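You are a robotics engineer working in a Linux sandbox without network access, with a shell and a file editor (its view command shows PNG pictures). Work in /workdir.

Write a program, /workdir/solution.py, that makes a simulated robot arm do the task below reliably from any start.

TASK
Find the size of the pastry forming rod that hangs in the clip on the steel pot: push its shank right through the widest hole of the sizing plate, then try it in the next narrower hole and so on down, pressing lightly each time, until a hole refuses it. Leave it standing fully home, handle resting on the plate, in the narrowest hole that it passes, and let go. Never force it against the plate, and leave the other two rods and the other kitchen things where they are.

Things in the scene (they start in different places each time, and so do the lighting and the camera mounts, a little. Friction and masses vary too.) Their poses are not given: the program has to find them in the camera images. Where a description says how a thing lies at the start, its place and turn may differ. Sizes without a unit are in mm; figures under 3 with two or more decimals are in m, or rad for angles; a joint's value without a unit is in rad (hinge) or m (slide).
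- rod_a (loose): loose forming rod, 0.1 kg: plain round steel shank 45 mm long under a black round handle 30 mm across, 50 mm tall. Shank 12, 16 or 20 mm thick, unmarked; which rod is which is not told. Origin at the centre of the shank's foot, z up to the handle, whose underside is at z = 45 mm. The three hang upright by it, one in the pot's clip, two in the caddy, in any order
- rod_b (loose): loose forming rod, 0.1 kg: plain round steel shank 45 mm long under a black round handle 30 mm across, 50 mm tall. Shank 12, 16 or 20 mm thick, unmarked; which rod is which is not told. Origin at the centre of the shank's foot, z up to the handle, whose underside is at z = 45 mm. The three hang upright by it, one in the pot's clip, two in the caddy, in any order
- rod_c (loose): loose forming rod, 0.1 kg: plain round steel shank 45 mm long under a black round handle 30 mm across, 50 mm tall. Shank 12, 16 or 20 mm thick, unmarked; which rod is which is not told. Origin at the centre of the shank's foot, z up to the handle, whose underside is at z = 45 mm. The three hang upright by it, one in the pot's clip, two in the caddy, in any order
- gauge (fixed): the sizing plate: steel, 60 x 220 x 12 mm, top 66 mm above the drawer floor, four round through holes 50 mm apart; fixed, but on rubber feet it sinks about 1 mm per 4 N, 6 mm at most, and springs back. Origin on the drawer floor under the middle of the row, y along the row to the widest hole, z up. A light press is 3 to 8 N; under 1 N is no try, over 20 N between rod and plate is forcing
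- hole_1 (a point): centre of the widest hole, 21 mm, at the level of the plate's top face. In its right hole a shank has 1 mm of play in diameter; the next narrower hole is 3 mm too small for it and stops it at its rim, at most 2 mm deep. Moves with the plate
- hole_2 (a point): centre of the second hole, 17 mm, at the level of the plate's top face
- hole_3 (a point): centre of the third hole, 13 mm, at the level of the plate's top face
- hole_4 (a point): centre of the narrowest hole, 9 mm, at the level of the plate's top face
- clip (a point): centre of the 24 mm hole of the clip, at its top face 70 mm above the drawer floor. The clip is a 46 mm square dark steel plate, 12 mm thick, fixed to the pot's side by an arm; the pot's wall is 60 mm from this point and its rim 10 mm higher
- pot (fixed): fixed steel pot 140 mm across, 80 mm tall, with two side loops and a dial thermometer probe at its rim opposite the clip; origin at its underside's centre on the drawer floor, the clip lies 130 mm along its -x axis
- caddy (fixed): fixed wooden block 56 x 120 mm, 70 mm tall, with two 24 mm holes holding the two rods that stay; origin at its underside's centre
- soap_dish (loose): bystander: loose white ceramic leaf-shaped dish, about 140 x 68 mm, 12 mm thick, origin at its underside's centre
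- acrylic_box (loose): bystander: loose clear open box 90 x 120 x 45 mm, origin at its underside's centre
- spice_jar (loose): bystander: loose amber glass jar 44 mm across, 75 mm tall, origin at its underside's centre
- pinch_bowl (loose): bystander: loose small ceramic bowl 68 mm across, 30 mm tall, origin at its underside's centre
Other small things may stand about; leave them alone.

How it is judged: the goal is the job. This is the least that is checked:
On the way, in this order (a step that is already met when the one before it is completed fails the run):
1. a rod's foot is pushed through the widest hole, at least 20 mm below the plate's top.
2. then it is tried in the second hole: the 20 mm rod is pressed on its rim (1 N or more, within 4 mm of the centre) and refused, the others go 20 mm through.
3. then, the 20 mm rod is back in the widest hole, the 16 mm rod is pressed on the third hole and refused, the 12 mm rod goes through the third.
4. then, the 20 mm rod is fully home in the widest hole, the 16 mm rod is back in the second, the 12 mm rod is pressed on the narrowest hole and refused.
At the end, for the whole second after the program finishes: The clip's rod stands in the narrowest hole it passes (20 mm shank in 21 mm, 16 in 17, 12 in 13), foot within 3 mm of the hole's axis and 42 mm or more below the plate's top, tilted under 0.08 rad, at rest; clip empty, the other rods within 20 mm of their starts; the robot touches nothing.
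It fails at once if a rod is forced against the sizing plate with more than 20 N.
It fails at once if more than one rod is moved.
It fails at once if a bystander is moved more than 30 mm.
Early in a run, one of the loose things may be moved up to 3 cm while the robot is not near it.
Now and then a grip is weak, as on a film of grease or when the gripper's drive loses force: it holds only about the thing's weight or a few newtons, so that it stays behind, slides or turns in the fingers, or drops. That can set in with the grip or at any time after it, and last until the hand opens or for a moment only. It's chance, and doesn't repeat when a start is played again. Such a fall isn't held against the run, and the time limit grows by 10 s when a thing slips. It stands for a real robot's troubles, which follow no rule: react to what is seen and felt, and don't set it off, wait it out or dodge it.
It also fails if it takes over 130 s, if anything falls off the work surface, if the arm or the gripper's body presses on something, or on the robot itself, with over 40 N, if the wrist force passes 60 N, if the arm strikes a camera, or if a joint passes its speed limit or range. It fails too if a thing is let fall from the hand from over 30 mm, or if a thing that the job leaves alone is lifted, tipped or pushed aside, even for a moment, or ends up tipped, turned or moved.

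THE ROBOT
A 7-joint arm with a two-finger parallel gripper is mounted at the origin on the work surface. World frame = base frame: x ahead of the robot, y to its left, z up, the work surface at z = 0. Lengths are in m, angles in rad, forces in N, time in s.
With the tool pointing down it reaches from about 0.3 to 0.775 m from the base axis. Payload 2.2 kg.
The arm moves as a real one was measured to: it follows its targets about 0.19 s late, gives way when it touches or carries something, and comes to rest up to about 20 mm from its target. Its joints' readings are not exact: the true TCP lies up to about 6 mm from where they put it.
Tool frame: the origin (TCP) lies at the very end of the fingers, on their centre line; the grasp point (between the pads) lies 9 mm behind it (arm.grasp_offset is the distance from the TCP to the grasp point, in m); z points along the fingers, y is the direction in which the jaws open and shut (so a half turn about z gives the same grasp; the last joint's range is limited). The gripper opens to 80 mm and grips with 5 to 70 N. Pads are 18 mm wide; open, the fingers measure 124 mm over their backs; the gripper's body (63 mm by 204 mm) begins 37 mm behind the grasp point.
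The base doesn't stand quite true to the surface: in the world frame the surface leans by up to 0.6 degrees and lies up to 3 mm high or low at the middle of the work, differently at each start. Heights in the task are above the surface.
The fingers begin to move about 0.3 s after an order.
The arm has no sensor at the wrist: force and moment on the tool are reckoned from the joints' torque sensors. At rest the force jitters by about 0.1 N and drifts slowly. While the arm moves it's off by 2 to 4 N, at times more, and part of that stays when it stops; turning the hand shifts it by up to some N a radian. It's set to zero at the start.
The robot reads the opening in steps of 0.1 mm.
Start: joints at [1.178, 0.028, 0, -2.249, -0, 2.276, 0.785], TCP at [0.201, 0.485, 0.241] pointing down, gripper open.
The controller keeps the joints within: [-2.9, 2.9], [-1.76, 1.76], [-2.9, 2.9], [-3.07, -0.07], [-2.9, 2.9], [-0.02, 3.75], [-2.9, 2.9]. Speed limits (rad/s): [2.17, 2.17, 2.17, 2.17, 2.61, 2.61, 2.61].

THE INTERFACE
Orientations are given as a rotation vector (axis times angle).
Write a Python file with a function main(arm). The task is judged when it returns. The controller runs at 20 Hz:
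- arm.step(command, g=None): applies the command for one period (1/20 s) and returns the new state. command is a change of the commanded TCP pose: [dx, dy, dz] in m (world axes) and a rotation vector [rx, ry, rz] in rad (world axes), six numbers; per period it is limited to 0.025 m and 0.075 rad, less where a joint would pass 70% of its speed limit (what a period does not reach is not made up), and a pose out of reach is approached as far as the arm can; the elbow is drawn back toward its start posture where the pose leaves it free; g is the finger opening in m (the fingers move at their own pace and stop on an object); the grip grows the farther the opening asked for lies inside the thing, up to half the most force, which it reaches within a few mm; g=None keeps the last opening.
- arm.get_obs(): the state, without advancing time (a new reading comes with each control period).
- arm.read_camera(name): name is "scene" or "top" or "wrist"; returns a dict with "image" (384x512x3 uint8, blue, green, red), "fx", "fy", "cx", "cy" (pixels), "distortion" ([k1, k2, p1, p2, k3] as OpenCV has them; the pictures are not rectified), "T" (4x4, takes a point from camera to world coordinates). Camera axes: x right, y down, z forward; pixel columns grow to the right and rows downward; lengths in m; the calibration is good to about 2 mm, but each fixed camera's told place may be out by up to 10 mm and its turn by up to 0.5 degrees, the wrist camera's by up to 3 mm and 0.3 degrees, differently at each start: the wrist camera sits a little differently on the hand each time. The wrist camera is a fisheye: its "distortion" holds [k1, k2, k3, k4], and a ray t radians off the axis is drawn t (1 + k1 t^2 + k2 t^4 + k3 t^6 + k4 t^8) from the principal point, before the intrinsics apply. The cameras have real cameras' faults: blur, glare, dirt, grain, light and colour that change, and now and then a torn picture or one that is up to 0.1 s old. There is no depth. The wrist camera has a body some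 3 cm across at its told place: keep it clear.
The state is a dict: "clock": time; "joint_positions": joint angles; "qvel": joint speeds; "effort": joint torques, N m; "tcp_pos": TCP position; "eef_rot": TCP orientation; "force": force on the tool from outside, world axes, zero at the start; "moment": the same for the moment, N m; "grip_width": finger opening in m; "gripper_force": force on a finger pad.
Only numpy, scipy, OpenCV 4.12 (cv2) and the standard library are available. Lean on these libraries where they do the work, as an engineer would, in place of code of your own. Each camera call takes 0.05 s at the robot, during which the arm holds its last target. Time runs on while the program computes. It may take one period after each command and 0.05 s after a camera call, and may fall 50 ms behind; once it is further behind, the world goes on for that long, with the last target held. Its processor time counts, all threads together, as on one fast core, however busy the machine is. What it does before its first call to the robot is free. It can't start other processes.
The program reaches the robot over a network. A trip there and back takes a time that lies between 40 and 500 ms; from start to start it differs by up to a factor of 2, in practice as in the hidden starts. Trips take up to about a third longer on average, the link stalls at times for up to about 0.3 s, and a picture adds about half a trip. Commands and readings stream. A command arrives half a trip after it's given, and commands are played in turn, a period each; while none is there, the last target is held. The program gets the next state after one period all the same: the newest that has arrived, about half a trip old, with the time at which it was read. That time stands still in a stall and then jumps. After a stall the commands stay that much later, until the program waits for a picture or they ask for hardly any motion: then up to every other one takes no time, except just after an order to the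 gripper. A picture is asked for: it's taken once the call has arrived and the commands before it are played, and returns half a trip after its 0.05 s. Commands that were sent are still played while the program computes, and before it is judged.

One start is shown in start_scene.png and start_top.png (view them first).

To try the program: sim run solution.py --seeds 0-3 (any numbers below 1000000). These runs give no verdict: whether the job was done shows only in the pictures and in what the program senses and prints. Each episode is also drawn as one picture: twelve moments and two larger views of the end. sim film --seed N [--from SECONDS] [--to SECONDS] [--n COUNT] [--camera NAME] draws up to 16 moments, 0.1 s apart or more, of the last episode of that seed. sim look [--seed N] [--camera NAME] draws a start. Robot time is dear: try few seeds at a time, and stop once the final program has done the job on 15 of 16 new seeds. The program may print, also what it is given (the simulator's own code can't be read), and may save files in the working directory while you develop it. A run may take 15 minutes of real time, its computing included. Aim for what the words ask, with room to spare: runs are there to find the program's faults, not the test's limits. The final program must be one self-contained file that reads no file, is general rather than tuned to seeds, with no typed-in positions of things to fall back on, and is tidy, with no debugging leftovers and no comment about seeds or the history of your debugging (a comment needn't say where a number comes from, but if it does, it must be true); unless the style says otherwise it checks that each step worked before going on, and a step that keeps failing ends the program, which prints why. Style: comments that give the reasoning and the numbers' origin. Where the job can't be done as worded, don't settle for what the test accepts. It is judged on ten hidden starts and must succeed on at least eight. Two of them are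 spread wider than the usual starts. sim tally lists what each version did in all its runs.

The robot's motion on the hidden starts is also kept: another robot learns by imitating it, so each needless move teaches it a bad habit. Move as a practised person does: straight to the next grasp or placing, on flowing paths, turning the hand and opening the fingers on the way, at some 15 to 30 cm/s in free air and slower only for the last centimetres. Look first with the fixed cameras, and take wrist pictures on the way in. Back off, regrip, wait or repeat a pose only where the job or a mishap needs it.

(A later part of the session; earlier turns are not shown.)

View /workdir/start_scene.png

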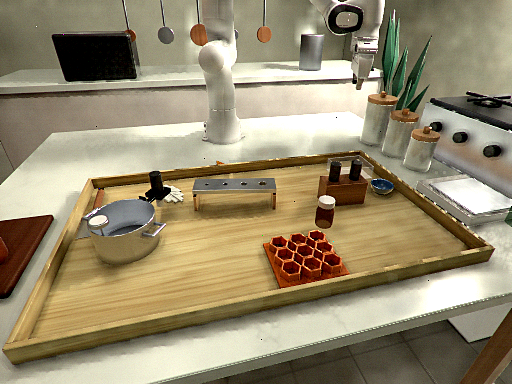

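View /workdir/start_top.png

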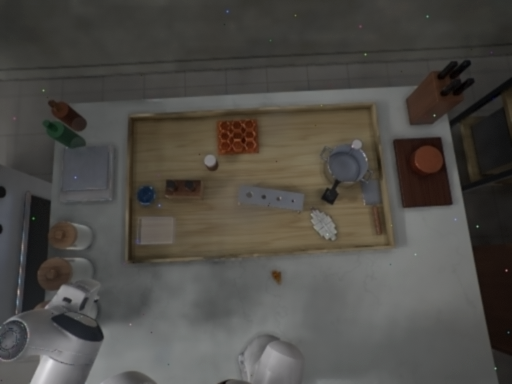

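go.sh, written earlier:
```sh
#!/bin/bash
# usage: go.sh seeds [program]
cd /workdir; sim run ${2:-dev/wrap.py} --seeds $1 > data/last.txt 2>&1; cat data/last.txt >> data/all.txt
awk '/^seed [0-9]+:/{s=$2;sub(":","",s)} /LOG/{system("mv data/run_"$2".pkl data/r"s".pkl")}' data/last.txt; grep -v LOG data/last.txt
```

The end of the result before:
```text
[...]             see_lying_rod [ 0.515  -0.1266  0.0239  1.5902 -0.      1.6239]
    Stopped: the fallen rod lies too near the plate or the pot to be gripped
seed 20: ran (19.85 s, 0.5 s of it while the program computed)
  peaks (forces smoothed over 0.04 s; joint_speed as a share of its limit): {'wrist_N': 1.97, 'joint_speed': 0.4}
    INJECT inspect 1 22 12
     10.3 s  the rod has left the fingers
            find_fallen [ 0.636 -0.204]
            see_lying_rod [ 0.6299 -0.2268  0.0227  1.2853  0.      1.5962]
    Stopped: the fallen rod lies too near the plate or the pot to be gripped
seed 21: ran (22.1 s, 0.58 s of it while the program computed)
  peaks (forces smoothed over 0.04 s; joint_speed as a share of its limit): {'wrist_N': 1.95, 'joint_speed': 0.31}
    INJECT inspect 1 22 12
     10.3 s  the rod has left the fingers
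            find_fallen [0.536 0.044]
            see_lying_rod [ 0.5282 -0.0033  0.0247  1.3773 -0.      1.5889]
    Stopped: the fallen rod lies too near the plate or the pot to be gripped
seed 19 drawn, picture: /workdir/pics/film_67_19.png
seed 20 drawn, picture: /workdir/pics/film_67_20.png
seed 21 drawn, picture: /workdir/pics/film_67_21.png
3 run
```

```bash
cd /workdir && cat -n solution.py | sed -n 1,480p
```

```bash
cd /workdir && cat -n solution.py | sed -n 481,1000p; cat dev/go.sh dev/wrap.py dev/inj.py
```

```text
     1	"""Size the forming rod from the pot's clip by trying it in the holes of the sizing plate.
     2	
     3	The top camera gives the rough places of plate and clip. The wrist camera then measures the
     4	rod in the clip, the rod in the hand and, just above each hole, the plate. Rod and hole are
     5	seen by the same camera, so its mounting error and the joints' reading errors cancel. The
     6	shank's width in the picture only tells a miss from a refusal: every hole is tried in turn.
     7	
     8	Poses are 6-vectors (x, y, z, yaw, roll, pitch) or 4x4 matrices, in m and rad. Frames:
     9	  plate  middle of the top face, x along the row to the widest hole
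    10	  clip   middle of the top face, x towards the pot
    11	  rod    middle of the handle's underside (the shoulder), z up the handle
    12	  hand   at the TCP, z up the fingers to the wrist, x towards the camera, y along the jaws
    13	"""
    14	import itertools
    15	from collections import deque
    16	
    17	import cv2
    18	import numpy as np
    19	from scipy.spatial.transform import Rotation
    20	
    21	DT = 0.05
    22	UP = np.array([0.0, 0.0, 1.0])
    23	WORLD = np.eye(4)
    24	
    25	# Sizes from the task's description.
    26	HOLE_D = (0.021, 0.017, 0.013, 0.009)
    27	HOLE_AT = (0.075, 0.025, -0.025, -0.075)
    28	SHANK_D = (0.020, 0.016, 0.012)
    29	PLATE_L, PLATE_W, PLATE_T, PLATE_H = 0.220, 0.060, 0.012, 0.066
    30	HANDLE_R, HANDLE_H, SHANK_H = 0.015, 0.050, 0.045
    31	CLIP_W, CLIP_T, CLIP_H, CLIP_TO_POT = 0.046, 0.012, 0.070, 0.130
    32	POT_R, POT_H = 0.070, 0.080
    33	FOOT = np.array([0.0, 0.0, -SHANK_H])  # in the rod's frame
    34	PAD = np.array([0.0, 0.0, 0.009])  # grasp point, in the hand's frame
    35	
    36	# The drawer floor's thickness: the wrist camera finds the plate's top about 75 mm up.
    37	# It only starts the searches; the heights that are used are measured.
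    38	FLOOR_Z = 0.009
    39	
    40	
    41	class Failure(Exception):
    42	    """A step keeps failing; the text says which."""
    43	
    44	
    45	class RodLost(Exception):
    46	    """The rod is neither in the fingers nor where it was put."""
    47	
    48	
    49	class RodMoved(Exception):
    50	    """The rod has slid or turned in the fingers since it was measured."""
    51	
    52	
    53	# ---------------------------------------------------------------------------- geometry
    54	
    55	def unit(angle):
    56	    return np.array([np.cos(angle), np.sin(angle), 0.0])
    57	
    58	
    59	def matrix(pose):
    60	    T = np.eye(4)
    61	    T[:3, :3] = Rotation.from_euler("xyz", [pose[4], pose[5], pose[3]]).as_matrix()
    62	    T[:3, 3] = pose[:3]
    63	    return T
    64	
    65	
    66	def vector(T):
    67	    roll, pitch, yaw = Rotation.from_matrix(T[:3, :3]).as_euler("xyz")
    68	    return np.r_[T[:3, 3], yaw, roll, pitch]
    69	
    70	
    71	def place(T, points):
    72	    return points @ T[:3, :3].T + T[:3, 3]
    73	
    74	
    75	def local(T, points):
    76	    return (points - T[:3, 3]) @ T[:3, :3]
    77	
    78	
    79	def twist(A, B):
    80	    """Shift and rotation vector, in world axes, that take pose A to pose B."""
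    81	    turn = Rotation.from_matrix(B[:3, :3] @ A[:3, :3].T)
    82	    return np.r_[B[:3, 3] - A[:3, 3], turn.as_rotvec()]
    83	
    84	
    85	def span(half, step):
    86	    return np.arange(-half, half + step / 2, step)
    87	
    88	
    89	def flat_distance(a, b):
    90	    return np.linalg.norm((a - b)[..., :2], axis=-1)
    91	
    92	
    93	def outward_yaw(axis, point):
    94	    """Of the two hand yaws along an axis, the one with the camera away from the base.
    95	
    96	    That one keeps the last joint near the middle of its range.
    97	    """
    98	    outward = np.arctan2(point[1], point[0])
    99	    return outward + (axis - outward + np.pi / 2) % np.pi - np.pi / 2
   100	
   101	
   102	# ---------------------------------------------------------------------------- outlines
   103	# A model is a function from the camera's place in a thing's frame ("eye") to the points
   104	# and tangents of the edges that can be seen from there.
   105	
   106	def join(edges):
   107	    return np.vstack([e[0] for e in edges]), np.vstack([e[1] for e in edges])
   108	
   109	
   110	def only(edges, keep):
   111	    return edges[0][keep], edges[1][keep]
   112	
   113	
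   114	def line(a, b, n):
   115	    return np.linspace(a, b, n), np.tile((b - a) / np.linalg.norm(b - a), (n, 1))
   116	
   117	
   118	def circle(radius, centre, n):
   119	    angles = np.arange(n) * 2 * np.pi / n
   120	    out = np.c_[np.cos(angles), np.sin(angles), np.zeros(n)]
   121	    return centre + radius * out, np.cross(UP, out)
   122	
   123	
   124	def slab(length, width, thickness, eye, step):
   125	    """A slab's silhouette: where a side faces the camera, that is its lower edge."""
   126	    edges = []
   127	    for k in range(4):
   128	        out = unit(k * np.pi / 2)
   129	        across, side = (width, length) if k % 2 else (length, width)
   130	        middle = out * across / 2 - UP * thickness * (eye @ out > across / 2)
   131	        along = np.cross(UP, out) * (side / 2 - 0.003)
   132	        edges.append(line(middle - along, middle + along, int(side / step)))
   133	    return join(edges)
   134	
   135	
   136	def cylinder(radius, end, other_end, eye, n):
   137	    """A cylinder's two flanks, and the part of the rim at one end that faces the camera."""
   138	    bearing = np.arctan2(eye[1], eye[0])
   139	    half = np.arccos(radius / max(np.hypot(eye[0], eye[1]), radius))
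   140	    flanks = [radius * unit(bearing + s * half) for s in (-1, 1)]
   141	    rim = circle(radius, UP * end, 32)
   142	    return join([line(p + UP * end, p + UP * other_end, n) for p in flanks]
   143	                + [only(rim, rim[0][:, :2] @ eye[:2] > radius ** 2)])
   144	
   145	
   146	def hidden(points, eye, radius, bottom, top):
   147	    """Which points an upright cylinder hides from a camera above them."""
   148	    ray = eye - points
   149	    nearest = -np.sum(points[:, :2] * ray[:, :2], 1) / np.sum(ray[:, :2] ** 2, 1)
   150	    t = np.clip(nearest, np.maximum((bottom - points[:, 2]) / ray[:, 2], 0),
   151	                (top - points[:, 2]) / ray[:, 2])
   152	    return np.linalg.norm((points + t[:, None] * ray)[:, :2], axis=1) < radius
   153	
   154	
   155	def hole_edges(_eye):
   156	    return join([circle(d / 2, np.array([x, 0, 0]), int(d * 2200))
   157	                 for d, x in zip(HOLE_D, HOLE_AT)])
   158	
   159	
   160	def plate_edges(eye):
   161	    return join([slab(PLATE_L, PLATE_W, PLATE_T, eye, 0.007), hole_edges(eye)])
   162	
   163	
   164	def handle_edges(eye):
   165	    return join([cylinder(HANDLE_R, 0, HANDLE_H, eye, 14), circle(HANDLE_R, UP * HANDLE_H, 36)])
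   166	
   167	
   168	def shoulder_edges(eye):
   169	    """The 120 degrees of the handle's lower rim that are nearest to the camera."""
   170	    rim = circle(HANDLE_R, np.zeros(3), 72)
   171	    return only(rim, rim[0][:, :2] @ eye[:2] > 0.5 * HANDLE_R * np.hypot(eye[0], eye[1]))
   172	
   173	
   174	def clip_edges(eye):
   175	    """The clip's square, less the place where its arm joins, with the handle on top."""
   176	    square = slab(CLIP_W, CLIP_W, CLIP_T, eye, 0.003)
   177	    points = square[0]
   178	    on_arm = (points[:, 0] > 0.022) & (abs(points[:, 1]) < 0.012)
   179	    covered = hidden(points, eye, HANDLE_R + 0.002, 0, HANDLE_H)
   180	    return join([only(square, ~on_arm & ~covered), handle_edges(eye)])
   181	
   182	
   183	def held_rod_edges(diameter):
   184	    def edges(eye):
   185	        shank = cylinder(diameter / 2, -SHANK_H, -0.02, eye, 16)
   186	        covered = hidden(shank[0], eye, HANDLE_R + 0.001, 0, HANDLE_H)
   187	        return join([only(shank, ~covered), handle_edges(eye)])
   188	    return edges
   189	
   190	
   191	def lying_rod_edges(diameter):
   192	    def edges(eye):
   193	        return join([cylinder(HANDLE_R, HANDLE_H, HANDLE_H / 2, eye, 7),
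   194	                     cylinder(HANDLE_R, 0, HANDLE_H / 2, eye, 7),
   195	                     cylinder(diameter / 2, -SHANK_H, -0.005, eye, 14)])
   196	    return edges
   197	
   198	
   199	# ---------------------------------------------------------------------------- pictures
   200	
   201	EDGE = 10.0  # an edge this steep (levels a pixel) counts half, so grain counts for little
   202	HAND_ROW = 304  # below this row the wrist camera sees only the gripper's body
   203	FIXED, FREE = 1e-4, 1.0  # prior spreads that pin a pose coordinate or leave it to the picture
   204	# Share of a model's points that must lie on an edge. True fits gave 0.36 and more in
   205	# trials, fits to a rod that was not there 0.24 and less.
   206	GOOD_FIT = 0.3
   207	
   208	
   209	class Picture:
   210	    """One camera picture, and the fitting of edge models to it.
   211	
   212	    Edges are used because they stay put, while colours change with light and glare.
   213	    """
   214	
   215	    def __init__(self, shot, fisheye):
   216	        self.T = shot["T"]
   217	        self.focal = np.array([shot["fx"], shot["fy"]])
   218	        self.centre = np.array([shot["cx"], shot["cy"]])
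   219	        self.distortion = np.asarray(shot["distortion"])
   220	        self.fisheye = fisheye
   221	        self.image = cv2.GaussianBlur(shot["image"].astype(np.float32), (0, 0), 0.7)
   222	        self.hand = None  # the hand's pose when a wrist picture was taken
   223	        self.blocker = None  # (pose, shank diameter) of a rod that hides what is behind it
   224	        self._directions = None
   225	
   226	    def project(self, points):
   227	        """Pixels of world points. The top camera's told distortion is purely radial."""
   228	        p = local(self.T, points)
   229	        r = np.hypot(p[..., 0], p[..., 1]) + 1e-12
   230	        if self.fisheye:
   231	            t, terms = np.arctan2(r, p[..., 2]), self.distortion[::-1]
   232	        else:
   233	            t, terms = r / np.maximum(p[..., 2], 1e-3), self.distortion[[4, 1, 0]]
   234	        scale = t * np.polyval([*terms, 1], t * t) / r
   235	        return p[..., :2] * scale[..., None] * self.focal + self.centre
   236	
   237	    def sample(self, pixels):
   238	        return cv2.remap(self.image, pixels.astype(np.float32), None, cv2.INTER_CUBIC,
   239	                         borderMode=cv2.BORDER_REPLICATE)
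   240	
   241	    def directions(self):
   242	        """Each pixel's gradient as a vector of twice its angle: 1 long on a clear edge."""
   243	        if self._directions is None:
   244	            blurred = cv2.GaussianBlur(self.image, (0, 0), 1.0)
   245	            gx, gy = (cv2.Sobel(blurred, -1, *d, scale=1 / 8) for d in ((1, 0), (0, 1)))
   246	            xx, xy, yy = (cv2.transform(g, np.ones((1, 3))) for g in (gx * gx, gx * gy, gy * gy))
   247	            strength = xx + yy + (EDGE / 2) ** 2
   248	            self._directions = np.dstack([(xx - yy) / strength, 2 * xy / strength])
   249	        return self._directions
   250	
   251	    def outline(self, model, pose, base):
   252	        """A model's visible points, their pixels, edge directions and d(pixel)/d(pose)."""
   253	        T = base @ matrix(pose)
   254	        points, tangents = model(local(T, self.T[:3, 3]))
   255	        pixels = self.project(place(T, points))
   256	        rows, columns = self.image.shape[:2]
   257	        last = (columns - 5, HAND_ROW if self.fisheye else rows - 5)
   258	        keep = np.all((pixels > 4) & (pixels < last), axis=1)
   259	        if self.blocker is not None:
   260	            rod, shank = self.blocker
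   261	            at, eye = local(rod, place(T, points)), local(rod, self.T[:3, 3])
   262	            keep &= ~hidden(at, eye, HANDLE_R + 0.002, 0, HANDLE_H)
   263	            keep &= ~hidden(at, eye, shank / 2 + 0.002, -SHANK_H, 0)
   264	        points, tangents, pixels = points[keep], tangents[keep], pixels[keep]
   265	        along = self.project(place(T, points + 1e-4 * tangents)) - pixels
   266	        along /= np.linalg.norm(along, axis=1, keepdims=True)
   267	        nudged = np.array([place(base @ matrix(pose + 1e-5 * e), points) for e in np.eye(6)])
   268	        return points, pixels, along, np.moveaxis(self.project(nudged) - pixels, 0, -1) / 1e-5
   269	
   270	    def match(self, candidates, along):
   271	        """For each candidate set of pixels, how well edges there run the way they should."""
   272	        found = cv2.remap(self.directions(), candidates.astype(np.float32), None, cv2.INTER_NEAREST)
   273	        wanted = np.c_[along[:, 1] ** 2 - along[:, 0] ** 2, -2 * along[:, 0] * along[:, 1]]
   274	        return found.reshape(len(found), -1) @ wanted.ravel().astype(np.float32) / len(along)
   275	
   276	    def search(self, model, pose, grids, base=WORLD):
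   277	        """The best pose, and its score, on a grid of changes to the leading coordinates."""
   278	        _, pixels, along, jacobian = self.outline(model, pose, base)
   279	        if len(pixels) < 10:
   280	            return pose, 0.0
   281	        steps = np.array(list(itertools.product(*grids)), np.float32)
   282	        moves = steps @ jacobian.reshape(-1, 6).T[:len(grids)].astype(np.float32)
   283	        score = self.match(moves.reshape(len(steps), -1, 2) + pixels.astype(np.float32), along)
   284	        return pose + np.r_[steps[score.argmax()], np.zeros(6 - len(grids))], score.max()
   285	
   286	    def nearest_edges(self, pixels, along, normal, reach):
   287	        """Sub-pixel distance from each point to the strongest edge near it, and its weight."""
   288	        s = span(reach + 1, 0.5)
   289	        across = pixels[:, None] + s[:, None] * normal[:, None]
   290	        colour = sum(self.sample(across + k * along[:, None]) for k in (-1, 0, 1)) / 3
   291	        slope = np.linalg.norm(colour[:, 2:] - colour[:, :-2], axis=2)
   292	        before, here, after, s = slope[:, :-2], slope[:, 1:-1], slope[:, 2:], s[2:-2]
   293	        peak = (here >= before) & (here > after)
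   294	        i = np.argmax(peak * here * np.exp(-0.5 * (s / reach) ** 2), axis=1)
   295	        a, b, c = (v[np.arange(len(i)), i] for v in (before, here, after))
   296	        vertex = 0.25 * np.clip((a - c) / np.minimum(a - 2 * b + c, -1e-6), -1, 1)
   297	        return s[i] + vertex, peak.any(axis=1) * b ** 2 / (b ** 2 + EDGE ** 2)
   298	
   299	    def fit(self, model, pose, prior, spread, base=WORLD, reaches=(3, 2, 1.5, 1.5)):
   300	        """Pull a model onto the edges within reach (pixels). Returns pose and quality.
   301	
   302	        Cauchy weights keep glints, shadows and dirt from dragging the fit.
   303	        """
   304	        belief = np.array(spread) ** -2.0
   305	        for reach in reaches:
   306	            _, pixels, along, jacobian = self.outline(model, pose, base)
   307	            if len(pixels) < 10:
   308	                return pose, 0.0
   309	            normal = along[:, ::-1] * (1, -1)
   310	            offset, weight = self.nearest_edges(pixels, along, normal, reach)
   311	            A = np.einsum("ni,nik->nk", normal, jacobian)
   312	            step = np.zeros(6)
   313	            for _ in range(6):
   314	                w = weight / (1 + ((offset - A @ step) / (reach / 3)) ** 2)
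   315	                step = np.linalg.solve(A.T @ (w[:, None] * A) + np.diag(belief),
   316	                                       A.T @ (w * offset) + belief * (prior - pose))
   317	            pose = pose + step
   318	        return pose, np.mean(weight * (abs(offset - A @ step) < 0.8))
   319	
   320	
   321	# ---------------------------------------------------------------------------- top camera
   322	
   323	CELL = 0.004  # about one pixel of the top camera
   324	MAP_X, MAP_Y = np.meshgrid(np.arange(0.20, 0.88, CELL), np.arange(-0.56, 0.56, CELL), indexing="ij")
   325	MAP_R = np.hypot(MAP_X, MAP_Y)
   326	IN_REACH = (MAP_R > 0.3) & (MAP_R < 0.775)
   327	
   328	
   329	def plan_view(picture, z):
   330	    """Log colours of the plane at height z; their differences ignore the light's strength."""
   331	    points = np.dstack([MAP_X, MAP_Y, np.full_like(MAP_X, z)])
   332	    return np.log(np.maximum(picture.sample(picture.project(points)), 0) + 8)
   333	
   334	
   335	def best_cell(score, allowed):
   336	    i = np.unravel_index(np.where(allowed, score, -np.inf).argmax(), score.shape)
   337	    return np.array([MAP_X[i], MAP_Y[i]]), score[i]
   338	
   339	
   340	def find_plate(grey):
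   341	    """Centre, score and axis of the 55 x 15 cell bar that is greyer than all six sides."""
   342	    rows, size = grey.shape
   343	    margin, found = 30, []
   344	
   345	    def at(means, u, v):
   346	        return means[margin + v:size - margin + v, margin + u:size - margin + u]
   347	
   348	    for degrees in range(-90, 90, 6):
   349	        M = cv2.getRotationMatrix2D((size / 2, rows / 2), degrees, 1)
   350	        M[1, 2] += (size - rows) / 2
   351	        turned = cv2.warpAffine(grey, M, (size, size), borderMode=cv2.BORDER_REPLICATE)
   352	        half, side, tip, end = (cv2.blur(turned, b) for b in ((27, 13), (27, 3), (5, 13), (3, 13)))
   353	        steps = [at(half, u, 0) - at(side, u, v) for u in (-13, 13) for v in (-10, 10)]
   354	        steps += [at(tip, 24 * s, 0) - at(end, 30 * s, 0) for s in (-1, 1)]
   355	        M[:, 2] -= margin
   356	        # The weakest step counts too, or a strip of bare counter would pass for the plate.
   357	        score = cv2.warpAffine(np.mean(steps, 0) + np.min(steps, 0), M, (size, rows),
   358	                               flags=cv2.WARP_INVERSE_MAP)
   359	        found.append((*best_cell(score, IN_REACH), np.radians(90 - degrees)))
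   360	    return max(found, key=lambda f: f[1])
   361	
   362	
   363	def find_clip(grey, light):
   364	    """Centre, score and yaw of the clip: the darkest spot 130 mm from the pot's grey disc."""
   365	    u, v = np.meshgrid(span(0.1, CELL), span(0.1, CELL), indexing="ij")
   366	    r, bearing = np.hypot(u, v), np.arctan2(v, u)
   367	
   368	    def contrast(image, plus, minus):
   369	        return cv2.filter2D(image, -1, plus / plus.sum() - minus / minus.sum(),
   370	                            borderType=cv2.BORDER_REPLICATE)
   371	
   372	    inside, outside = abs(r - (POT_R - 0.017)) < 0.013, abs(r - (POT_R + 0.018)) < 0.012
   373	    sectors = [np.cos(bearing - k * np.pi / 3) > 0.85 for k in range(6)]
   374	    rims = [contrast(grey, s & inside, s & outside) for s in sectors]
   375	    # Judged by its four weakest sectors, only a thing that is round all over scores.
   376	    pot, pot_score = best_cell(np.sort(rims, axis=0)[:4].mean(axis=0), MAP_R > 0.3)
   377	    dark = contrast(light, abs(r - 0.043) < 0.007, r < CLIP_W / 2 + 0.001)
   378	    ring = abs(np.hypot(MAP_X - pot[0], MAP_Y - pot[1]) - CLIP_TO_POT) < 0.02
   379	    clip, clip_score = best_cell(dark, ring)
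   380	    return clip, min(pot_score, clip_score), np.arctan2(*(pot - clip)[::-1])
   381	
   382	
   383	def survey(picture):
   384	    """Poses of plate and clip, good to some 25 mm, or None if either does not show."""
   385	    view = plan_view(picture, FLOOR_Z + PLATE_H)
   386	    grey = view[..., 0] - (view[..., 1] + view[..., 2]) / 2  # steel is bluer than wood
   387	    centre, plate_score, axis = find_plate(grey)
   388	    clip, clip_score, clip_yaw = find_clip(grey, view.mean(axis=2))
   389	    if min(plate_score, clip_score) < 0.08:  # haze brought them down to 0.2 in trials
   390	        return None
   391	    # The holes' sizes fit only one way round.
   392	    ways = [np.r_[centre, FLOOR_Z + PLATE_H, axis + flip, 0, 0] for flip in (0, np.pi)]
   393	    fits = [picture.fit(plate_edges, p, p, (0.01, 0.01, FIXED, 0.1, FIXED, FIXED), reaches=(2, 1.5))
   394	            for p in ways]
   395	    return max(fits, key=lambda f: f[1])[0], np.r_[clip, FLOOR_Z + CLIP_H, clip_yaw, 0, 0]
   396	
   397	
   398	def find_fallen(before, now):
   399	    """Where a handle-sized dark spot has newly appeared on the floor, or None."""
   400	    then, light = (plan_view(p, FLOOR_Z + HANDLE_R).mean(axis=2) for p in (before, now))
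   401	
   402	    def dark_spot(image):
   403	        return cv2.blur(image, (21, 21)) - cv2.blur(image, (7, 7))
   404	
   405	    spot, darkness = best_cell(np.minimum(dark_spot(light), dark_spot(light - then)), IN_REACH)
   406	    return spot if darkness > 0.15 else None
   407	
   408	
   409	# ---------------------------------------------------------------------------- wrist camera
   410	
   411	WIDE = span(0.03, 0.002)  # covers the top camera's error
   412	PLAY = span(0.006, 0.001)  # the thinnest shank has 6 mm of play each way in the clip
   413	SLIDES, TURNS = np.meshgrid(span(0.024, 0.0015), span(0.3, 0.02))
   414	
   415	
   416	def see_upright_rod(picture, seat):
   417	    """The pose of a rod that stands with its shoulder at a point, or None."""
   418	    expected = np.r_[seat, 0, 0, 0]
   419	    rod, _ = picture.search(handle_edges, expected, [PLAY, PLAY])
   420	    rod, quality = picture.fit(handle_edges, rod, expected,
   421	                               (0.004, 0.004, 3e-4, FIXED, 0.003, 0.003))
   422	    return rod if quality > GOOD_FIT and np.linalg.norm(rod[:3] - seat) < 0.008 else None
   423	
   424	
   425	def see_clip(picture, guess):
   426	    """The pose of the clip with the rod in it, or None. Its apparent size gives its height."""
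   427	    clip, _ = picture.search(clip_edges, guess, [WIDE, WIDE, span(0.006, 0.006), span(0.24, 0.12)])
   428	    clip, quality = picture.fit(clip_edges, clip, guess, (FREE, FREE, 0.005, FREE, 0.003, 0.003))
   429	    return clip if quality > GOOD_FIT else None
   430	
   431	
   432	def see_plate(picture, guess, wide):
   433	    """The plate's pose, or None. Its outline finds it; the holes alone have the last word."""
   434	    spread = (FREE, FREE, 0.01, FREE, 0.005, 0.005)
   435	    plate = guess
   436	    if wide:
   437	        plate, _ = picture.search(plate_edges, plate,
   438	                                  [WIDE, WIDE, span(0.008, 0.004), span(0.03, 0.03)])
   439	        ways = (plate, plate + [0, 0, 0, np.pi, 0, 0])
   440	        plate, _ = max((picture.fit(plate_edges, p, p, spread) for p in ways), key=lambda f: f[1])
   441	    level = np.r_[plate[:4], 0, 0]
   442	    plate, _ = picture.fit(plate_edges, plate, level, spread, reaches=(4, 3, 2))
   443	    plate, quality = picture.fit(hole_edges, plate, plate, (0.003, 0.003, 0.003, 0.03, 0.001, 0.005))
   444	    return plate if quality > GOOD_FIT else None
   445	
   446	
   447	def see_lying_rod(picture, spot, sizes):
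   448	    """The pose of a rod that lies with the middle of its handle near a spot, or None."""
   449	    found = []
   450	    for size, yaw in itertools.product(sizes, np.arange(24) * np.pi / 12):
   451	        guess = np.r_[spot - HANDLE_H / 2 * unit(yaw), yaw, 0, np.pi / 2]
   452	        grids = [WIDE, WIDE, [0], span(0.09, 0.09)]
   453	        found.append((*picture.search(lying_rod_edges(size), guess, grids), size))
   454	    rod, _, size = max(found, key=lambda f: f[1])
   455	    rod, quality = picture.fit(lying_rod_edges(size), rod, rod, (0.01, 0.01, 0.002, 0.2, FIXED, 0.05))
   456	    return rod if quality > GOOD_FIT else None
   457	
   458	
   459	def follow_slip(picture, grip, model):
   460	    """Fit a held rod that may have slid along its axis and turned about the pads."""
   461	    turns = Rotation.from_euler("y", TURNS.ravel()).as_matrix().transpose(0, 2, 1)
   462	    origins = (grip[:3] + np.outer(SLIDES, UP) - PAD)[:, None] @ turns + PAD
   463	    points, _, along, _ = picture.outline(model, grip, picture.hand)
   464	    moved = points[::2] @ matrix(grip)[:3, :3].T @ turns + origins
   465	    scores = picture.match(picture.project(place(picture.hand, moved)), along[::2])
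   466	    # Slips are rare and turns rarer, so they have to explain the picture clearly better.
   467	    unmoved = (abs(SLIDES) < 0.001) & (abs(TURNS) < 0.01)
   468	    best = np.argmax(scores + (0.04 * unmoved - 0.2 * abs(TURNS)).ravel())
   469	    grip = np.r_[origins[best, 0], grip[3:5], grip[5] + TURNS.flat[best]]
   470	    return picture.fit(model, grip, grip, (4e-4, 0.001, 0.003, FIXED, 0.003, 0.015), picture.hand)
   471	
   472	
   473	def see_held_rod(picture, grip, sizes):
   474	    """The rod's pose in the hand, its shank size, and how far up it slid (None: no slip).
   475	
   476	    The picture tells little about distance, so that stays close to what the grasp gave.
   477	    Returns None if the rod does not show.
   478	    """
   479	    grip, _ = picture.search(handle_edges, grip, [[0], span(0.006, 0.0005)], picture.hand)
   480	    fits = [(*follow_slip(picture, grip, held_rod_edges(size)), size) for size in sizes]
```

```text
   481	    seen, quality, size = max(fits, key=lambda f: f[1])
   482	    model = held_rod_edges(size)
   483	    shift = place(matrix(seen), FOOT) - place(matrix(grip), FOOT)
   484	    slipped = abs(shift[2]) > 0.003 or abs(shift[0]) > 0.002  # noise reached 1.7 and 0.4 mm
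   485	    if slipped:
   486	        grip, quality = follow_slip(picture, seen, model)
   487	    grip, _ = picture.fit(model, grip, grip, (0.002, 0.01, 0.001, FIXED, 0.005, 0.005), picture.hand)
   488	    return (grip, size, shift[2] if slipped else None) if quality > GOOD_FIT else None
   489	
   490	
   491	def shoulder_height(picture, grip):
   492	    """Apparent height of the held rod's shoulder, or NaN if it is not near its place.
   493	
   494	    Over the plate the steel shank hardly shows, but this edge does: any slip shifts it.
   495	    """
   496	    seen, quality = picture.fit(shoulder_edges, grip, grip, (1e-5, 1e-5, 0.01, 1e-5, 1e-5, 1e-5),
   497	                                picture.hand, reaches=(2, 1.5))
   498	    return seen[2] if quality > GOOD_FIT else np.nan
   499	
   500	
   501	# ---------------------------------------------------------------------------- the arm
   502	
   503	# The Franka Panda's link table (a, d, sine of the twist); it reproduces this arm's readings.
   504	LINKS = ((0, 0.333, 0), (0, 0, -1), (0, 0.316, 1), (0.0825, 0, 1), (-0.0825, 0.384, -1),
   505	         (0, 0, 1), (0.088, 0, 1))
   506	FLIP = np.diag([1.0, -1.0, -1.0, 1.0])  # between the tool frame and the hand frame
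   507	LAST_LINK = matrix([0, 0, 0.2192, -np.pi / 4, 0, 0]) @ FLIP
   508	START_JOINTS = np.array([1.178, 0.028, 0, -2.249, 0, 2.276, 0.785])
   509	
   510	# Logged moves are explained by springs at the joints and at the flange that pull the arm
   511	# to its target against dry friction. The springs are round values that the logs bear out;
   512	# friction, bias, sag and elbow pull were fitted to them and were alike in the starts tried.
   513	JOINT_SPRING = np.array([40.0, 30, 50, 25, 35, 25, 10])  # N m/rad
   514	FLANGE_SPRING = np.array([400.0, 400, 400, 15, 15, 15])  # N/m, N m/rad
   515	FLANGE_ABOVE_TCP = 0.112
   516	FRICTION = np.array([1.02, 1.2, 0.77, 0.96, 0.82, 0.7, 0.52])  # N m
   517	TORQUE_BIAS = np.array([-0.35, -0.14, 0.38, -0.3, 0.0, -0.4, 0.0])  # N m
   518	HAND_SAG, ROD_WEIGHT = 2.5, 1.0  # N
   519	ELBOW_PULL = 0.04  # how hard joint 3 is drawn back to zero, per period
   520	# Damping (s) and mass (s^2) over stiffness; without this lead a 50 mm hop overshot by 3 mm.
   521	DAMPING, INERTIA = 0.08, 0.012
   522	# Joint travel over which the friction lead builds up, so that noise does not flip it.
   523	REVERSAL = np.array([3, 3, 3, 4, 8, 8, 10]) * 1e-4
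   524	
   525	WORK_POINT = np.array([0.0, 0.0, -0.069])  # the point steered: where a held rod's foot is
   526	LAG = range(6, 15)  # periods between a command and the reading that shows it
   527	TURN_SPEED = 0.9  # rad/s; the controller cuts commands at 1.5
   528	RAMP = 0.6  # s to reach full speed
   529	
   530	
   531	def kinematics(joints):
   532	    """The hand's pose and its Jacobian."""
   533	    T, frames = np.eye(4), []
   534	    for (a, d, s), ct, st in zip(LINKS, np.cos(joints), np.sin(joints)):
   535	        c = 1 - abs(s)
   536	        T = T @ np.array([[ct, -st, 0, a], [st * c, ct * c, -s, -s * d],
   537	                          [st * s, ct * s, c, c * d], [0, 0, 0, 1]])
   538	        frames.append(T)
   539	    T, frames = T @ LAST_LINK, np.array(frames)
   540	    axes = frames[:, :3, 2]
   541	    return T, np.vstack([np.cross(axes, T[:3, 3] - frames[:, :3, 3]).T, axes.T])
   542	
   543	
   544	def stiffness(T, J):
   545	    F = np.vstack([J[:3] + np.cross(J[3:].T, FLANGE_ABOVE_TCP * T[:3, 2]).T, J[3:]])
   546	    return np.diag(JOINT_SPRING) + F.T @ (FLANGE_SPRING[:, None] * F)
   547	
   548	
   549	def work_pose(hand):
   550	    return np.r_[place(hand, WORK_POINT), vector(hand)[3:]]
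   551	
   552	
   553	class Drive:
   554	    """Turns wanted hand poses into commands that lead each joint by its friction.
   555	
   556	    Left alone, the joints stick until the target is some 3 mm away, and readings come
   557	    over half a second late: feedback alone could not place the rod within its play.
   558	    """
   559	
   560	    def __init__(self):
   561	        self.target = START_JOINTS.copy()  # the controller's own joint target
   562	        self.joints = START_JOINTS.copy()  # where the joints should be
   563	        self.slip = np.zeros(7)  # share of its friction that each joint's spring takes up
   564	
   565	    def command(self, goal, velocity, acceleration, load):
   566	        T, J = kinematics(self.joints)
   567	        inverse = np.linalg.pinv(J)
   568	        needed = inverse @ twist(T, goal)
   569	        elbow = np.eye(7)[2] - inverse @ J[:, 2]
   570	        drift = -ELBOW_PULL * self.target[2] * elbow
   571	        elbow /= np.linalg.norm(elbow)
   572	        give = np.linalg.inv(stiffness(T, J))
   573	
   574	        def outcome(swing):
   575	            step = needed + np.multiply.outer(swing, elbow)
   576	            slip = np.clip(self.slip + step / REVERSAL, -1, 1)
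   577	            return self.joints + step, slip, (FRICTION * slip + TORQUE_BIAS + load * J[2]) @ give
   578	
   579	        # The elbow's target is not ours to set: find the swing that agrees with it.
   580	        swings = elbow @ drift + np.r_[-0.03, span(0.006, 5e-5), 0.03]
   581	        joints, _, lead = outcome(swings)
   582	        mismatch = np.maximum.accumulate((joints + lead - self.target - drift) @ elbow)
   583	        self.joints, self.slip, lead = outcome(np.interp(0, mismatch, swings))
   584	        self.joints += inverse @ twist(kinematics(self.joints)[0], goal)
   585	
   586	        wanted = kinematics(self.joints + lead)[0]
   587	        wanted[:3, 3] += DAMPING * velocity + INERTIA * acceleration
   588	        change = twist(kinematics(self.target)[0], wanted)
   589	        self.target = self.target + drift
   590	        for _ in range(3):
   591	            T, J = kinematics(self.target)
   592	            self.target += np.linalg.pinv(J) @ twist(T, wanted)
   593	        return change
   594	
   595	    def came_to_rest(self, hand):
   596	        """Adopt a resting pose as far as friction can hold it; returns the pose adopted."""
   597	        T, J = kinematics(self.joints)
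   598	        K = stiffness(T, J)
   599	        slip = np.clip(self.slip - K @ np.linalg.pinv(J) @ twist(T, hand) / FRICTION, -1, 1)
   600	        self.joints = self.joints - np.linalg.solve(K, FRICTION * (slip - self.slip))
   601	        self.slip = slip
   602	        return kinematics(self.joints)[0]
   603	
   604	
   605	class Robot:
   606	    """Plays smooth moves of the work point. Moves that overlap in time add up to one curve."""
   607	
   608	    def __init__(self, arm):
   609	        self.arm = arm
   610	        self.obs = arm.get_obs()
   611	        self.drive = Drive()
   612	        self.pose = work_pose(kinematics(START_JOINTS)[0])
   613	        self.goal = self.pose.copy()  # the pose once all planned moves are played
   614	        self.moves = []
   615	        self.step = np.zeros(6)
   616	        self.error = np.zeros(3)  # offset of the real arm from the model
   617	        self.trimming = False
   618	        self.sent = deque(maxlen=LAG.stop)
   619	        self.opening = None
   620	        self.holding = False
   621	        # Taken at rest, so that picture and joint readings surely belong together.
   622	        self.mount = np.linalg.inv(self.hand) @ arm.read_camera("wrist")["T"]
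   623	
   624	    @property
   625	    def hand(self):
   626	        T = np.eye(4)
   627	        T[:3, :3] = Rotation.from_rotvec(self.obs["eef_rot"]).as_matrix()
   628	        T[:3, 3] = self.obs["tcp_pos"]
   629	        return T @ FLIP
   630	
   631	    def goal_of(self, point):
   632	        """Where a point of the hand's frame will be once all planned moves are played."""
   633	        return place(matrix(self.goal), point - WORK_POINT)
   634	
   635	    def plan(self, change, seconds, after=0.0):
   636	        """Add a move of the leading pose coordinates, with soft start and stop."""
   637	        change = np.r_[change, np.zeros(6 - len(change))]
   638	        t = (np.arange(max(round(seconds / DT), 1)) + 0.5) * DT
   639	        ramp = np.minimum(np.minimum(t, t[::-1]) / min(seconds / 2, RAMP), 1)
   640	        speed = np.sin(ramp * np.pi / 2) ** 2
   641	        shares = np.r_[np.zeros(round(after / DT)), speed / speed.sum()]
   642	        self.moves.append(deque(np.outer(shares, change)))
   643	        self.goal = self.goal + change
   644	
   645	    def turn(self, angles, seconds, after=0.0):
   646	        """Add a turn to (yaw, roll, pitch); it takes longer if it would be too fast."""
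   647	        change = np.array(angles) - self.goal[3:]
   648	        needed = np.linalg.norm(change) / TURN_SPEED
   649	        self.plan(np.r_[0, 0, 0, change], max(seconds, needed + min(needed, RAMP)), after)
   650	
   651	    def brake(self):
   652	        """Drop the planned moves and fade the speed out."""
   653	        fade = np.outer(np.linspace(1, 0, 8)[1:], self.step)
   654	        self.moves = [deque(fade)]
   655	        self.goal = self.pose + fade.sum(axis=0)
   656	        self.trimming = False
   657	
   658	    def tick(self):
   659	        """Play one period."""
   660	        step = sum((m.popleft() for m in self.moves), np.zeros(6))
   661	        acceleration = (step - self.step)[:3] / DT ** 2
   662	        self.pose, self.step = self.pose + step, step
   663	        self.moves = [m for m in self.moves if m]
   664	        wanted = matrix(self.pose)
   665	        wanted[:3, 3] -= self.error + wanted[:3, :3] @ WORK_POINT
   666	        load = HAND_SAG + ROD_WEIGHT * self.holding
   667	        command = self.drive.command(wanted, step[:3] / DT, acceleration, load)
   668	        self.obs = self.arm.step(command, self.opening)
   669	        self.sent.appendleft(place(wanted, WORK_POINT))
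   670	        if self.trimming:
   671	            # The lag varies, so the reading is set against the nearest point that it can
   672	            # answer to. Only the sideways part is fed back: downwards there is contact.
   673	            news = place(self.hand, WORK_POINT) - np.array(self.sent)[LAG] - self.error
   674	            self.error[:2] += 0.25 * news[np.linalg.norm(news, axis=1).argmin(), :2]
   675	        if self.holding and self.obs["grip_width"] < 2 * HANDLE_R - 0.005:
   676	            self.holding = False
   677	            self.brake()
   678	            raise RodLost
   679	
   680	    def run(self, hold=0.0):
   681	        while self.moves:
   682	            self.tick()
   683	        for _ in range(round(hold / DT)):
   684	            self.tick()
   685	
   686	    def look(self):
   687	        """Finish the planned moves, take a wrist picture, and go on from where the arm is."""
   688	        self.run(hold=0.2)  # the arm follows 0.19 s late
   689	        picture = Picture(self.arm.read_camera("wrist"), fisheye=True)
   690	        picture.hand = picture.T @ np.linalg.inv(self.mount)
   691	        self.obs = self.arm.get_obs()
   692	        rest = self.hand
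   693	        rest[:3, 3] -= self.error
   694	        rest = self.drive.came_to_rest(rest)
   695	        self.sent.extendleft([place(rest, WORK_POINT)] * self.sent.maxlen)
   696	        self.error = place(self.hand, WORK_POINT) - self.sent[0]
   697	        rest[:3, 3] += self.error
   698	        self.pose = work_pose(rest)
   699	        self.goal = self.pose.copy()
   700	        return picture
   701	
   702	
   703	# ---------------------------------------------------------------------------- the job
   704	
   705	# Fingertips above the rod's shoulder: the pads lie fully on the handle, the camera sees the
   706	# foot past it, and with the rod home the gripper's body is 16 mm above the caddy's rods.
   707	GRIP_HEIGHT = 0.024
   708	OPEN, SHUT = 0.056, 0.020  # 13 mm clear of the handle on each side; far enough in for 35 N
   709	TRAVEL_SPEED = 0.28
   710	KEEP_OUT = 0.34  # paths bow out to this distance from the base
   711	LOOK_HEIGHT = HANDLE_H + 0.035  # fingertips above a standing rod's shoulder, to look at it
   712	
   713	# Heights of the foot above the plate: in transit (6 mm above the caddy's rods), between
   714	# holes, for the last picture, and the lowest allowed before the rod is lined up.
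   715	CARRY, HOP, HOVER, GATE = 0.060, 0.022, 0.011, 0.003
   716	# Depths asked of the foot. HOME lies 9 mm past the shoulder, for a press of about 5 N.
   717	THROUGH, HOME = 0.035, SHANK_H + 0.009
   718	PASSED = 0.020
   719	# The arm gives about 0.5 N a mm. Readings come too late to stop on force, so the command's
   720	# lead over the rod is capped instead: 6 N on a rim, 12 N should it jam inside a hole.
   721	PRESS_LEAD, SLIDE_LEAD = 0.012, 0.024
   722	# The real foot less the fitted one, in the hand's frame: the mean of twelve trials that
   723	# felt for a hole's walls (scatter 0.4 to 0.5 mm).
   724	FOOT_BIAS = np.array([0.0018, -0.0002, 0.0])
   725	# A hole takes its shank within about 1.2 mm, as measured, so steps of 1 mm leave no gaps.
   726	RETRIES = 0.001 * np.array([(0, 0), (-1, 0), (1, 0), (0, 1), (0, -1),
   727	                            (-2, 0), (2, 0), (0, 2), (0, -2)])
   728	
   729	PINCH_AT = 0.039  # a fallen rod is taken this far up its handle, above its centre of mass
   730	PAD_SPRING = 22000.0  # N/m of opening asked for, measured on the handle
   731	# The hand's underside in its own frame: the body, and the backs of the open fingers.
   732	UNDERSIDE = np.array([(x, y, 0.046) for x in span(0.032, 0.016) for y in span(0.102, 0.012)]
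   733	                     + [(x, y, 0.0) for x in (-0.009, 0.009) for y in (-0.045, 0.045)])
   734	
   735	
   736	def travel_time(way):
   737	    """At least 1 s: quicker moves set the arm swinging."""
   738	    return max(np.linalg.norm(way) / TRAVEL_SPEED + RAMP, 1.0)
   739	
   740	
   741	class Job:
   742	    def __init__(self, arm):
   743	        self.arm = arm
   744	        self.robot = Robot(arm)
   745	        self.first_view = None
   746	        self.plate = self.clip = None
   747	        self.shank = None  # diameter, as seen
   748	        self.grip = None  # the rod's pose in the hand
   749	        self.shoulder = None  # its shoulder's apparent height; None until it is measured
   750	        self.just_measured = False
   751	        self.slips = 0  # since the last grasp
   752	        self.offset = np.zeros(2)  # the aiming correction that last got it into a hole
   753	        self.passed = 0  # holes passed so far
   754	        self.unproven = False  # the last pass might still turn out to have been a slip
   755	        self.refused = False
   756	
   757	    def say(self, text):
< truncated lines 278-286 >
...f foot_goal(self):
   767	        return self.robot.goal_of(place(matrix(self.grip), FOOT) + FOOT_BIAS)
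   768	
   769	    def sizes(self):
   770	        return [self.shank] if self.shank else SHANK_D
   771	
   772	    def hand_yaw(self):
   773	        """Jaws along the row, which shows the camera all four holes. Kept from the grasp on."""
   774	        return outward_yaw(self.plate[3] + np.pi / 2, self.plate)
   775	
   776	    # ------------------------------------------------------------------ taking the rod
   777	
   778	    def first_look(self):
   779	        for _ in range(3):
   780	            self.first_view = Picture(self.arm.read_camera("top"), fisheye=False)
   781	            found = survey(self.first_view)
   782	            if found:
   783	                self.plate, self.clip = found
   784	                return
   785	        raise Failure("the top camera does not show the plate and the pot's clip")
   786	
   787	    def travel(self, tcp):
   788	        """Plan the open hand's way to a point: any rise comes first, any descent last."""
   789	        robot = self.robot
   790	        robot.opening = OPEN
   791	        start = robot.goal[:2]
   792	        way = tcp + WORK_POINT - robot.goal[:3]
   793	        seconds = travel_time(way[:2])
   794	        wait = RAMP if way[2] > 0.02 else 0.0
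   795	        robot.plan(way[:2], seconds, after=wait)
   796	        robot.turn((self.hand_yaw(), 0, 0), seconds, after=wait)
   797	        if wait:
   798	            robot.plan(UP * way[2], travel_time(way[2]))
   799	        else:
   800	            robot.plan(UP * way[2], 1.4, after=max(seconds - 1.4, 0))
   801	        middle = start + way[:2] / 2
   802	        bow = middle * (KEEP_OUT / np.linalg.norm(middle) - 1)
   803	        if np.linalg.norm(middle) < KEEP_OUT:
   804	            robot.plan(bow, seconds / 2, after=wait)
   805	            robot.plan(-bow, seconds / 2, after=wait + seconds / 2)
   806	
   807	    def look_in_clip(self, tries):
   808	        """Go to the clip and return the pose of the rod in it, or None."""
   809	        self.travel(self.clip[:3] + UP * LOOK_HEIGHT)
   810	        for _ in range(tries):
   811	            picture = self.robot.look()
   812	            clip = see_clip(picture, self.clip)
   813	            rod = None if clip is None else see_upright_rod(picture, clip[:3])
   814	            if rod is not None:
   815	                # Most of the top camera's error is the same at the plate.
   816	                self.plate[:2] += clip[:2] - self.clip[:2]
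   817	                self.clip = clip
   818	                return rod
   819	        return None
   820	
   821	    def close(self):
   822	        """Shut the fingers on the handle. An empty grasp shows as RodLost a moment later."""
   823	        robot = self.robot
   824	        robot.opening = SHUT
   825	        for _ in range(40):
   826	            robot.tick()
   827	            if robot.obs["grip_width"] < 2 * HANDLE_R + 0.001:
   828	                break
   829	        robot.holding = True
   830	        self.shoulder, self.slips, self.offset = None, 0, np.zeros(2)
   831	
   832	    def grasp(self, rod):
   833	        """Take an upright rod from above."""
   834	        robot = self.robot
   835	        robot.turn((self.hand_yaw(), 0, 0), 0.6)
   836	        way = rod[:3] + UP * GRIP_HEIGHT - robot.goal_of(np.zeros(3))
   837	        robot.plan(way[:2], 0.6)
   838	        robot.plan(UP * way[2], 1.0, after=0.1)
   839	        for _ in range(15):  # ordered now, the fingers meet the handle just after arrival
   840	            robot.tick()
   841	        self.close()
   842	        upright = matrix(np.r_[rod[:3], robot.pose[3], 0, 0])
   843	        self.grip = vector(np.linalg.inv(robot.hand) @ upright)
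   844	
   845	    def inspect(self):
   846	        """Carry the rod towards the widest hole, and measure it and the plate on the way.
   847	
   848	        The picture is taken just beside the plate, where the shank shows against wood.
   849	        """
   850	        robot = self.robot
   851	        view = self.plate[:3] + UP * CARRY - 0.035 * unit(self.hand_yaw()) + 0.03 * unit(self.plate[3])
   852	        # After 0.7 s of this rise the foot is well out of the clip or a hole.
   853	        robot.plan(UP * (view - self.foot_goal())[2], 1.2)
   854	        robot.turn((self.hand_yaw(), 0, 0), 1.0, after=0.7)
   855	        way = view - self.foot_goal()
   856	        robot.plan(way, travel_time(way), after=0.7)
   857	        for _ in range(3):
   858	            picture = robot.look()
   859	            seen = see_held_rod(picture, self.grip, self.sizes())
   860	            if seen is None:
   861	                continue
   862	            self.grip, self.shank, slide = seen
   863	            self.shoulder = shoulder_height(picture, self.grip)
   864	            if slide is not None:
   865	                self.say(f"the rod has slipped in the fingers: {slide * 1e3:+.0f} mm, "
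   866	                         f"{self.grip[5]:+.2f} rad")
   867	                self.slips += 1
   868	                if slide > 0.008 and self.unproven:
   869	                    self.passed -= 1  # the hand went down, but perhaps the rod did not
   870	            self.unproven, self.just_measured = False, True
   871	            if self.update_plate(picture, wide=True):
   872	                return
   873	        raise Failure("the wrist camera does not show both the rod and the plate")
   874	
   875	    def update_plate(self, picture, wide):
   876	        picture.blocker = picture.hand @ matrix(self.grip), self.shank
   877	        plate = see_plate(picture, self.plate, wide)
   878	        if plate is not None:
   879	            self.plate = plate
   880	        return plate is not None
   881	
   882	    # ------------------------------------------------------------------ trying the holes
   883	
   884	    def hover_over(self, index):
   885	        """Plan one arc from where the rod is to just above a hole, the rod upright."""
   886	        robot = self.robot
   887	        way = self.hole(index) - self.foot_goal()
   888	        far = np.linalg.norm(way[:2]) > 0.01
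   889	        rise = max(way[2] + (HOP if far else HOVER + 0.002), 0)
   890	        wait = 0.0
   891	        if rise:
   892	            lift = 0.5 + 7 * rise
   893	            robot.plan(UP * rise, lift)
   894	            wait = 0.6 * lift  # by then the foot is above the plate
   895	        seconds = travel_time(way[:2]) if far else 0.4
   896	        lean = self.grip[5] if abs(self.grip[5]) > 0.02 else 0.0
   897	        robot.turn((self.hand_yaw(), 0, -lean), seconds, after=wait)
   898	        way = self.hole(index) + UP * HOVER - self.foot_goal()
   899	        robot.plan(way[:2], seconds, after=wait)
   900	        robot.plan(UP * way[2], seconds - 0.1, after=wait + 0.3)
   901	
   902	    def line_up(self, index):
   903	        """Bring the rod over a hole, check that it has not slipped, and measure the hole.
   904	
   905	        The joints' reading error changes by up to 1 mm from one hole to the next, so each
   906	        hole gets its own picture.
   907	        """
   908	        self.hover_over(index)
   909	        for attempt in range(4):
   910	            picture = self.robot.look()
   911	            change = shoulder_height(picture, self.grip) - self.shoulder
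   912	            # Without a slip the shoulder repeats within 0.4 mm.
   913	            if abs(change) > 0.001 or (np.isnan(change) and not self.just_measured):
   914	                raise RodMoved
   915	            if self.update_plate(picture, wide=attempt > 0):
   916	                foot, hole = self.foot(), self.hole(index)
   917	                if foot[2] - hole[2] > GATE + 0.002 and flat_distance(foot, hole) < 0.012:
   918	                    self.unproven = self.just_measured = False
   919	                    return
   920	                self.hover_over(index)
   921	        raise Failure(f"cannot bring the rod over hole {index + 1}")
   922	
   923	    def lower_into(self, index, offset, depth):
   924	        """Lower the rod until it is through or is stopped. Returns its depth and the force."""
   925	        robot = self.robot
   926	        hole = self.hole(index) + robot.hand[:3, :2] @ offset
   927	        way = hole - self.foot_goal()
   928	        robot.plan(way[:2], 0.35)
   929	        robot.trimming = True
   930	        play = HOLE_D[index] - self.shank
   931	        tolerance = max(0.0006, 0.3 * abs(play))
   932	        unloaded = robot.obs["force"][2]
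   933	        speed, aligned, depths = 0.0, False, []
   934	
   935	        def stalled(periods):
   936	            return len(depths) > periods and depths[-1] - depths[-periods] < 0.001
   937	
   938	        for period in range(240):
   939	            reached, asked = (hole - self.foot())[2], (hole - self.foot_goal())[2]
   940	            force = robot.obs["force"][2] - unloaded
   941	            if aligned:
   942	                depths.append(reached)
   943	            else:
   944	                under_way = reached > way[2] + 0.0015  # earlier readings predate the move
   945	                aligned = (under_way and flat_distance(self.foot(), hole) < tolerance) or period > 70
   946	            if reached > -0.001:
   947	                robot.trimming = False  # from here the hole guides the rod
   948	            if depth <= THROUGH and reached > PASSED and speed < 0.01:
   949	                break
   950	            # A shank that should fit gets longer to settle into the hole's mouth.
   951	            patience = 12 if play > 0 and reached < PASSED else 6
   952	            if (force > 3.5 and stalled(patience)) or stalled(30):
   953	                break
   954	            # Under load, plate and arm give way, which also reads as depth.
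   955	            inside = reached > 0.005 + max(force, 0) / 2000
   956	            if not aligned:
   957	                limit, top_speed = -GATE, 0.011
   958	            elif inside:
   959	                limit, top_speed = min(depth, reached + SLIDE_LEAD), 0.04
   960	            else:
   961	                limit, top_speed = reached + PRESS_LEAD, 0.016
   962	            speed = np.clip((limit - asked) / (3 * DT), 0, min(top_speed, speed + 0.2 * DT))
   963	            robot.plan(-UP * speed * DT, DT)
   964	            robot.tick()
   965	        robot.brake()
   966	        self.say(f"{HOLE_D[index] * 1e3:.0f} mm hole: {reached * 1e3:.0f} mm deep at {force:.1f} N")
   967	        return reached, force
   968	
   969	    def try_next_hole(self):
   970	        """Try the next narrower hole. One that looks wide enough is not given up at once."""
   971	        index = self.passed
   972	        should_fit = HOLE_D[index] > self.shank
   973	        for offset in self.offset + (RETRIES if should_fit else RETRIES[:1]):
   974	            self.line_up(index)
   975	            reached, force = self.lower_into(index, offset, THROUGH)
   976	            if reached > PASSED:
   977	                break
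   978	        else:
   979	            if index == 0:
   980	                raise Failure("the rod does not go into the widest hole")
   981	            self.refused = force > 2  # else nothing was felt, and the try is made again
   982	            return
   983	        if not should_fit:
   984	            self.line_up(index)  # raises RodMoved if the rod only slid up in the fingers
   985	            if index == len(SHANK_D):
   986	                raise Failure("the rod seems to pass the narrowest hole")
   987	            self.shank = SHANK_D[index]
   988	        self.passed, self.unproven, self.offset = index + 1, True, offset
   989	
   990	    def seat(self, index):
   991	        """Leave the rod home in a hole. Returns its pose as seen after letting go."""
   992	        robot = self.robot
   993	        # A rod that has slid up is let go a little early, to keep the fingers off the plate.
   994	        short = 2 * np.clip(self.grip[2] + GRIP_HEIGHT - 0.004, 0, 0.009)
   995	        for offset in self.offset + RETRIES:
   996	            self.line_up(index)
   997	            reached, force = self.lower_into(index, offset, HOME - short)
   998	            if reached > 0.025 and (force > 2 or short):
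   999	                break
  1000	        else:
#!/bin/bash
# usage: go.sh seeds [program]
cd /workdir; sim run ${2:-dev/wrap.py} --seeds $1 > data/last.txt 2>&1; cat data/last.txt >> data/all.txt
awk '/^seed [0-9]+:/{s=$2;sub(":","",s)} /LOG/{system("mv data/run_"$2".pkl data/r"s".pkl")}' data/last.txt; grep -v LOG data/last.txt
import pickle,sys,time,os,traceback,numpy as np
sys.path.insert(0,'/workdir')
import solution as S
np.set_printoptions(suppress=True,linewidth=170)
def _spy(name,fmt):
    f=getattr(S,name)
    def g(*a,**k):
        r=f(*a,**k);print('       ',name,fmt(r));return r
    setattr(S,name,g)
_r=lambda r:None if r is None else np.round(r,4)
_spy('see_held_rod',lambda r:r and (r[0].round(4),r[1],r[2]));_spy('see_lying_rod',_r);_spy('find_fallen',_r)
class Spy:
    def __init__(s,arm): s.a=arm;s.log=[];s.pics=[];s.grasp_offset=arm.grasp_offset;s.job=None
    def get_obs(s): return s.a.get_obs()
    def step(s,c,g=None):
        o=s.a.step(c,g);r=s.job.robot;s.log.append(dict(o,c=np.array(c),g=g,x=r.pose.copy(),err=r.error.copy()));return o
    def read_camera(s,n):
        c=s.a.read_camera(n);j=s.job or type('J',(),dict(plate=None,clip=None,grip=None,shank=None));cp=lambda v:None if v is None else np.copy(v)
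        s.pics.append(dict(c,name=n,obs=s.a.get_obs(),i=len(s.log),plate=cp(j.plate),clip=cp(j.clip),grip=cp(j.grip),shank=j.shank));return c
def main(arm,Job=S.Job):
    spy=Spy(arm);job=spy.job=Job(spy)
    try: job.run()
    except S.Failure as e: print('Stopped:',e)
    except Exception: print(traceback.format_exc())
    finally:
        t='%d'%(time.time()*1000%1e8);print('LOG',t)
        pickle.dump((spy.log,spy.pics),open('/workdir/data/run_%s.pkl'%t,'wb'))
import sys,os,json
sys.path.insert(0,'/workdir/dev')
import wrap
from wrap import S,np
PLAN=json.load(open('/workdir/dev/inj.json'))
class Job(S.Job):
    """Forces a slip: (method, its nth call, ticks after its start, ticks open)."""
    def __init__(s,arm):
        super().__init__(arm);s.todo=None;s.n={};s.timers=[];step=arm.step
        def hacked(c,g=None):
            for t in s.timers:
                t[0]-=1
                if -t[1]<t[0]<=0:g=t[2]
            return step(c,g)
        arm.step=hacked
        for name in ('inspect','hover_over','lower_into'):
            def w(*a,f=getattr(s,name),name=name):
                s.n[name]=s.n.get(name,0)+1
                for m,k,after,n,g in PLAN:
                    if m==name and k==s.n[name]:s.timers.append([after,n,g]);print('INJECT',m,k,after,n)
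                return f(*a)
            setattr(s,name,w)
def main(arm): wrap.main(arm,Job)
```

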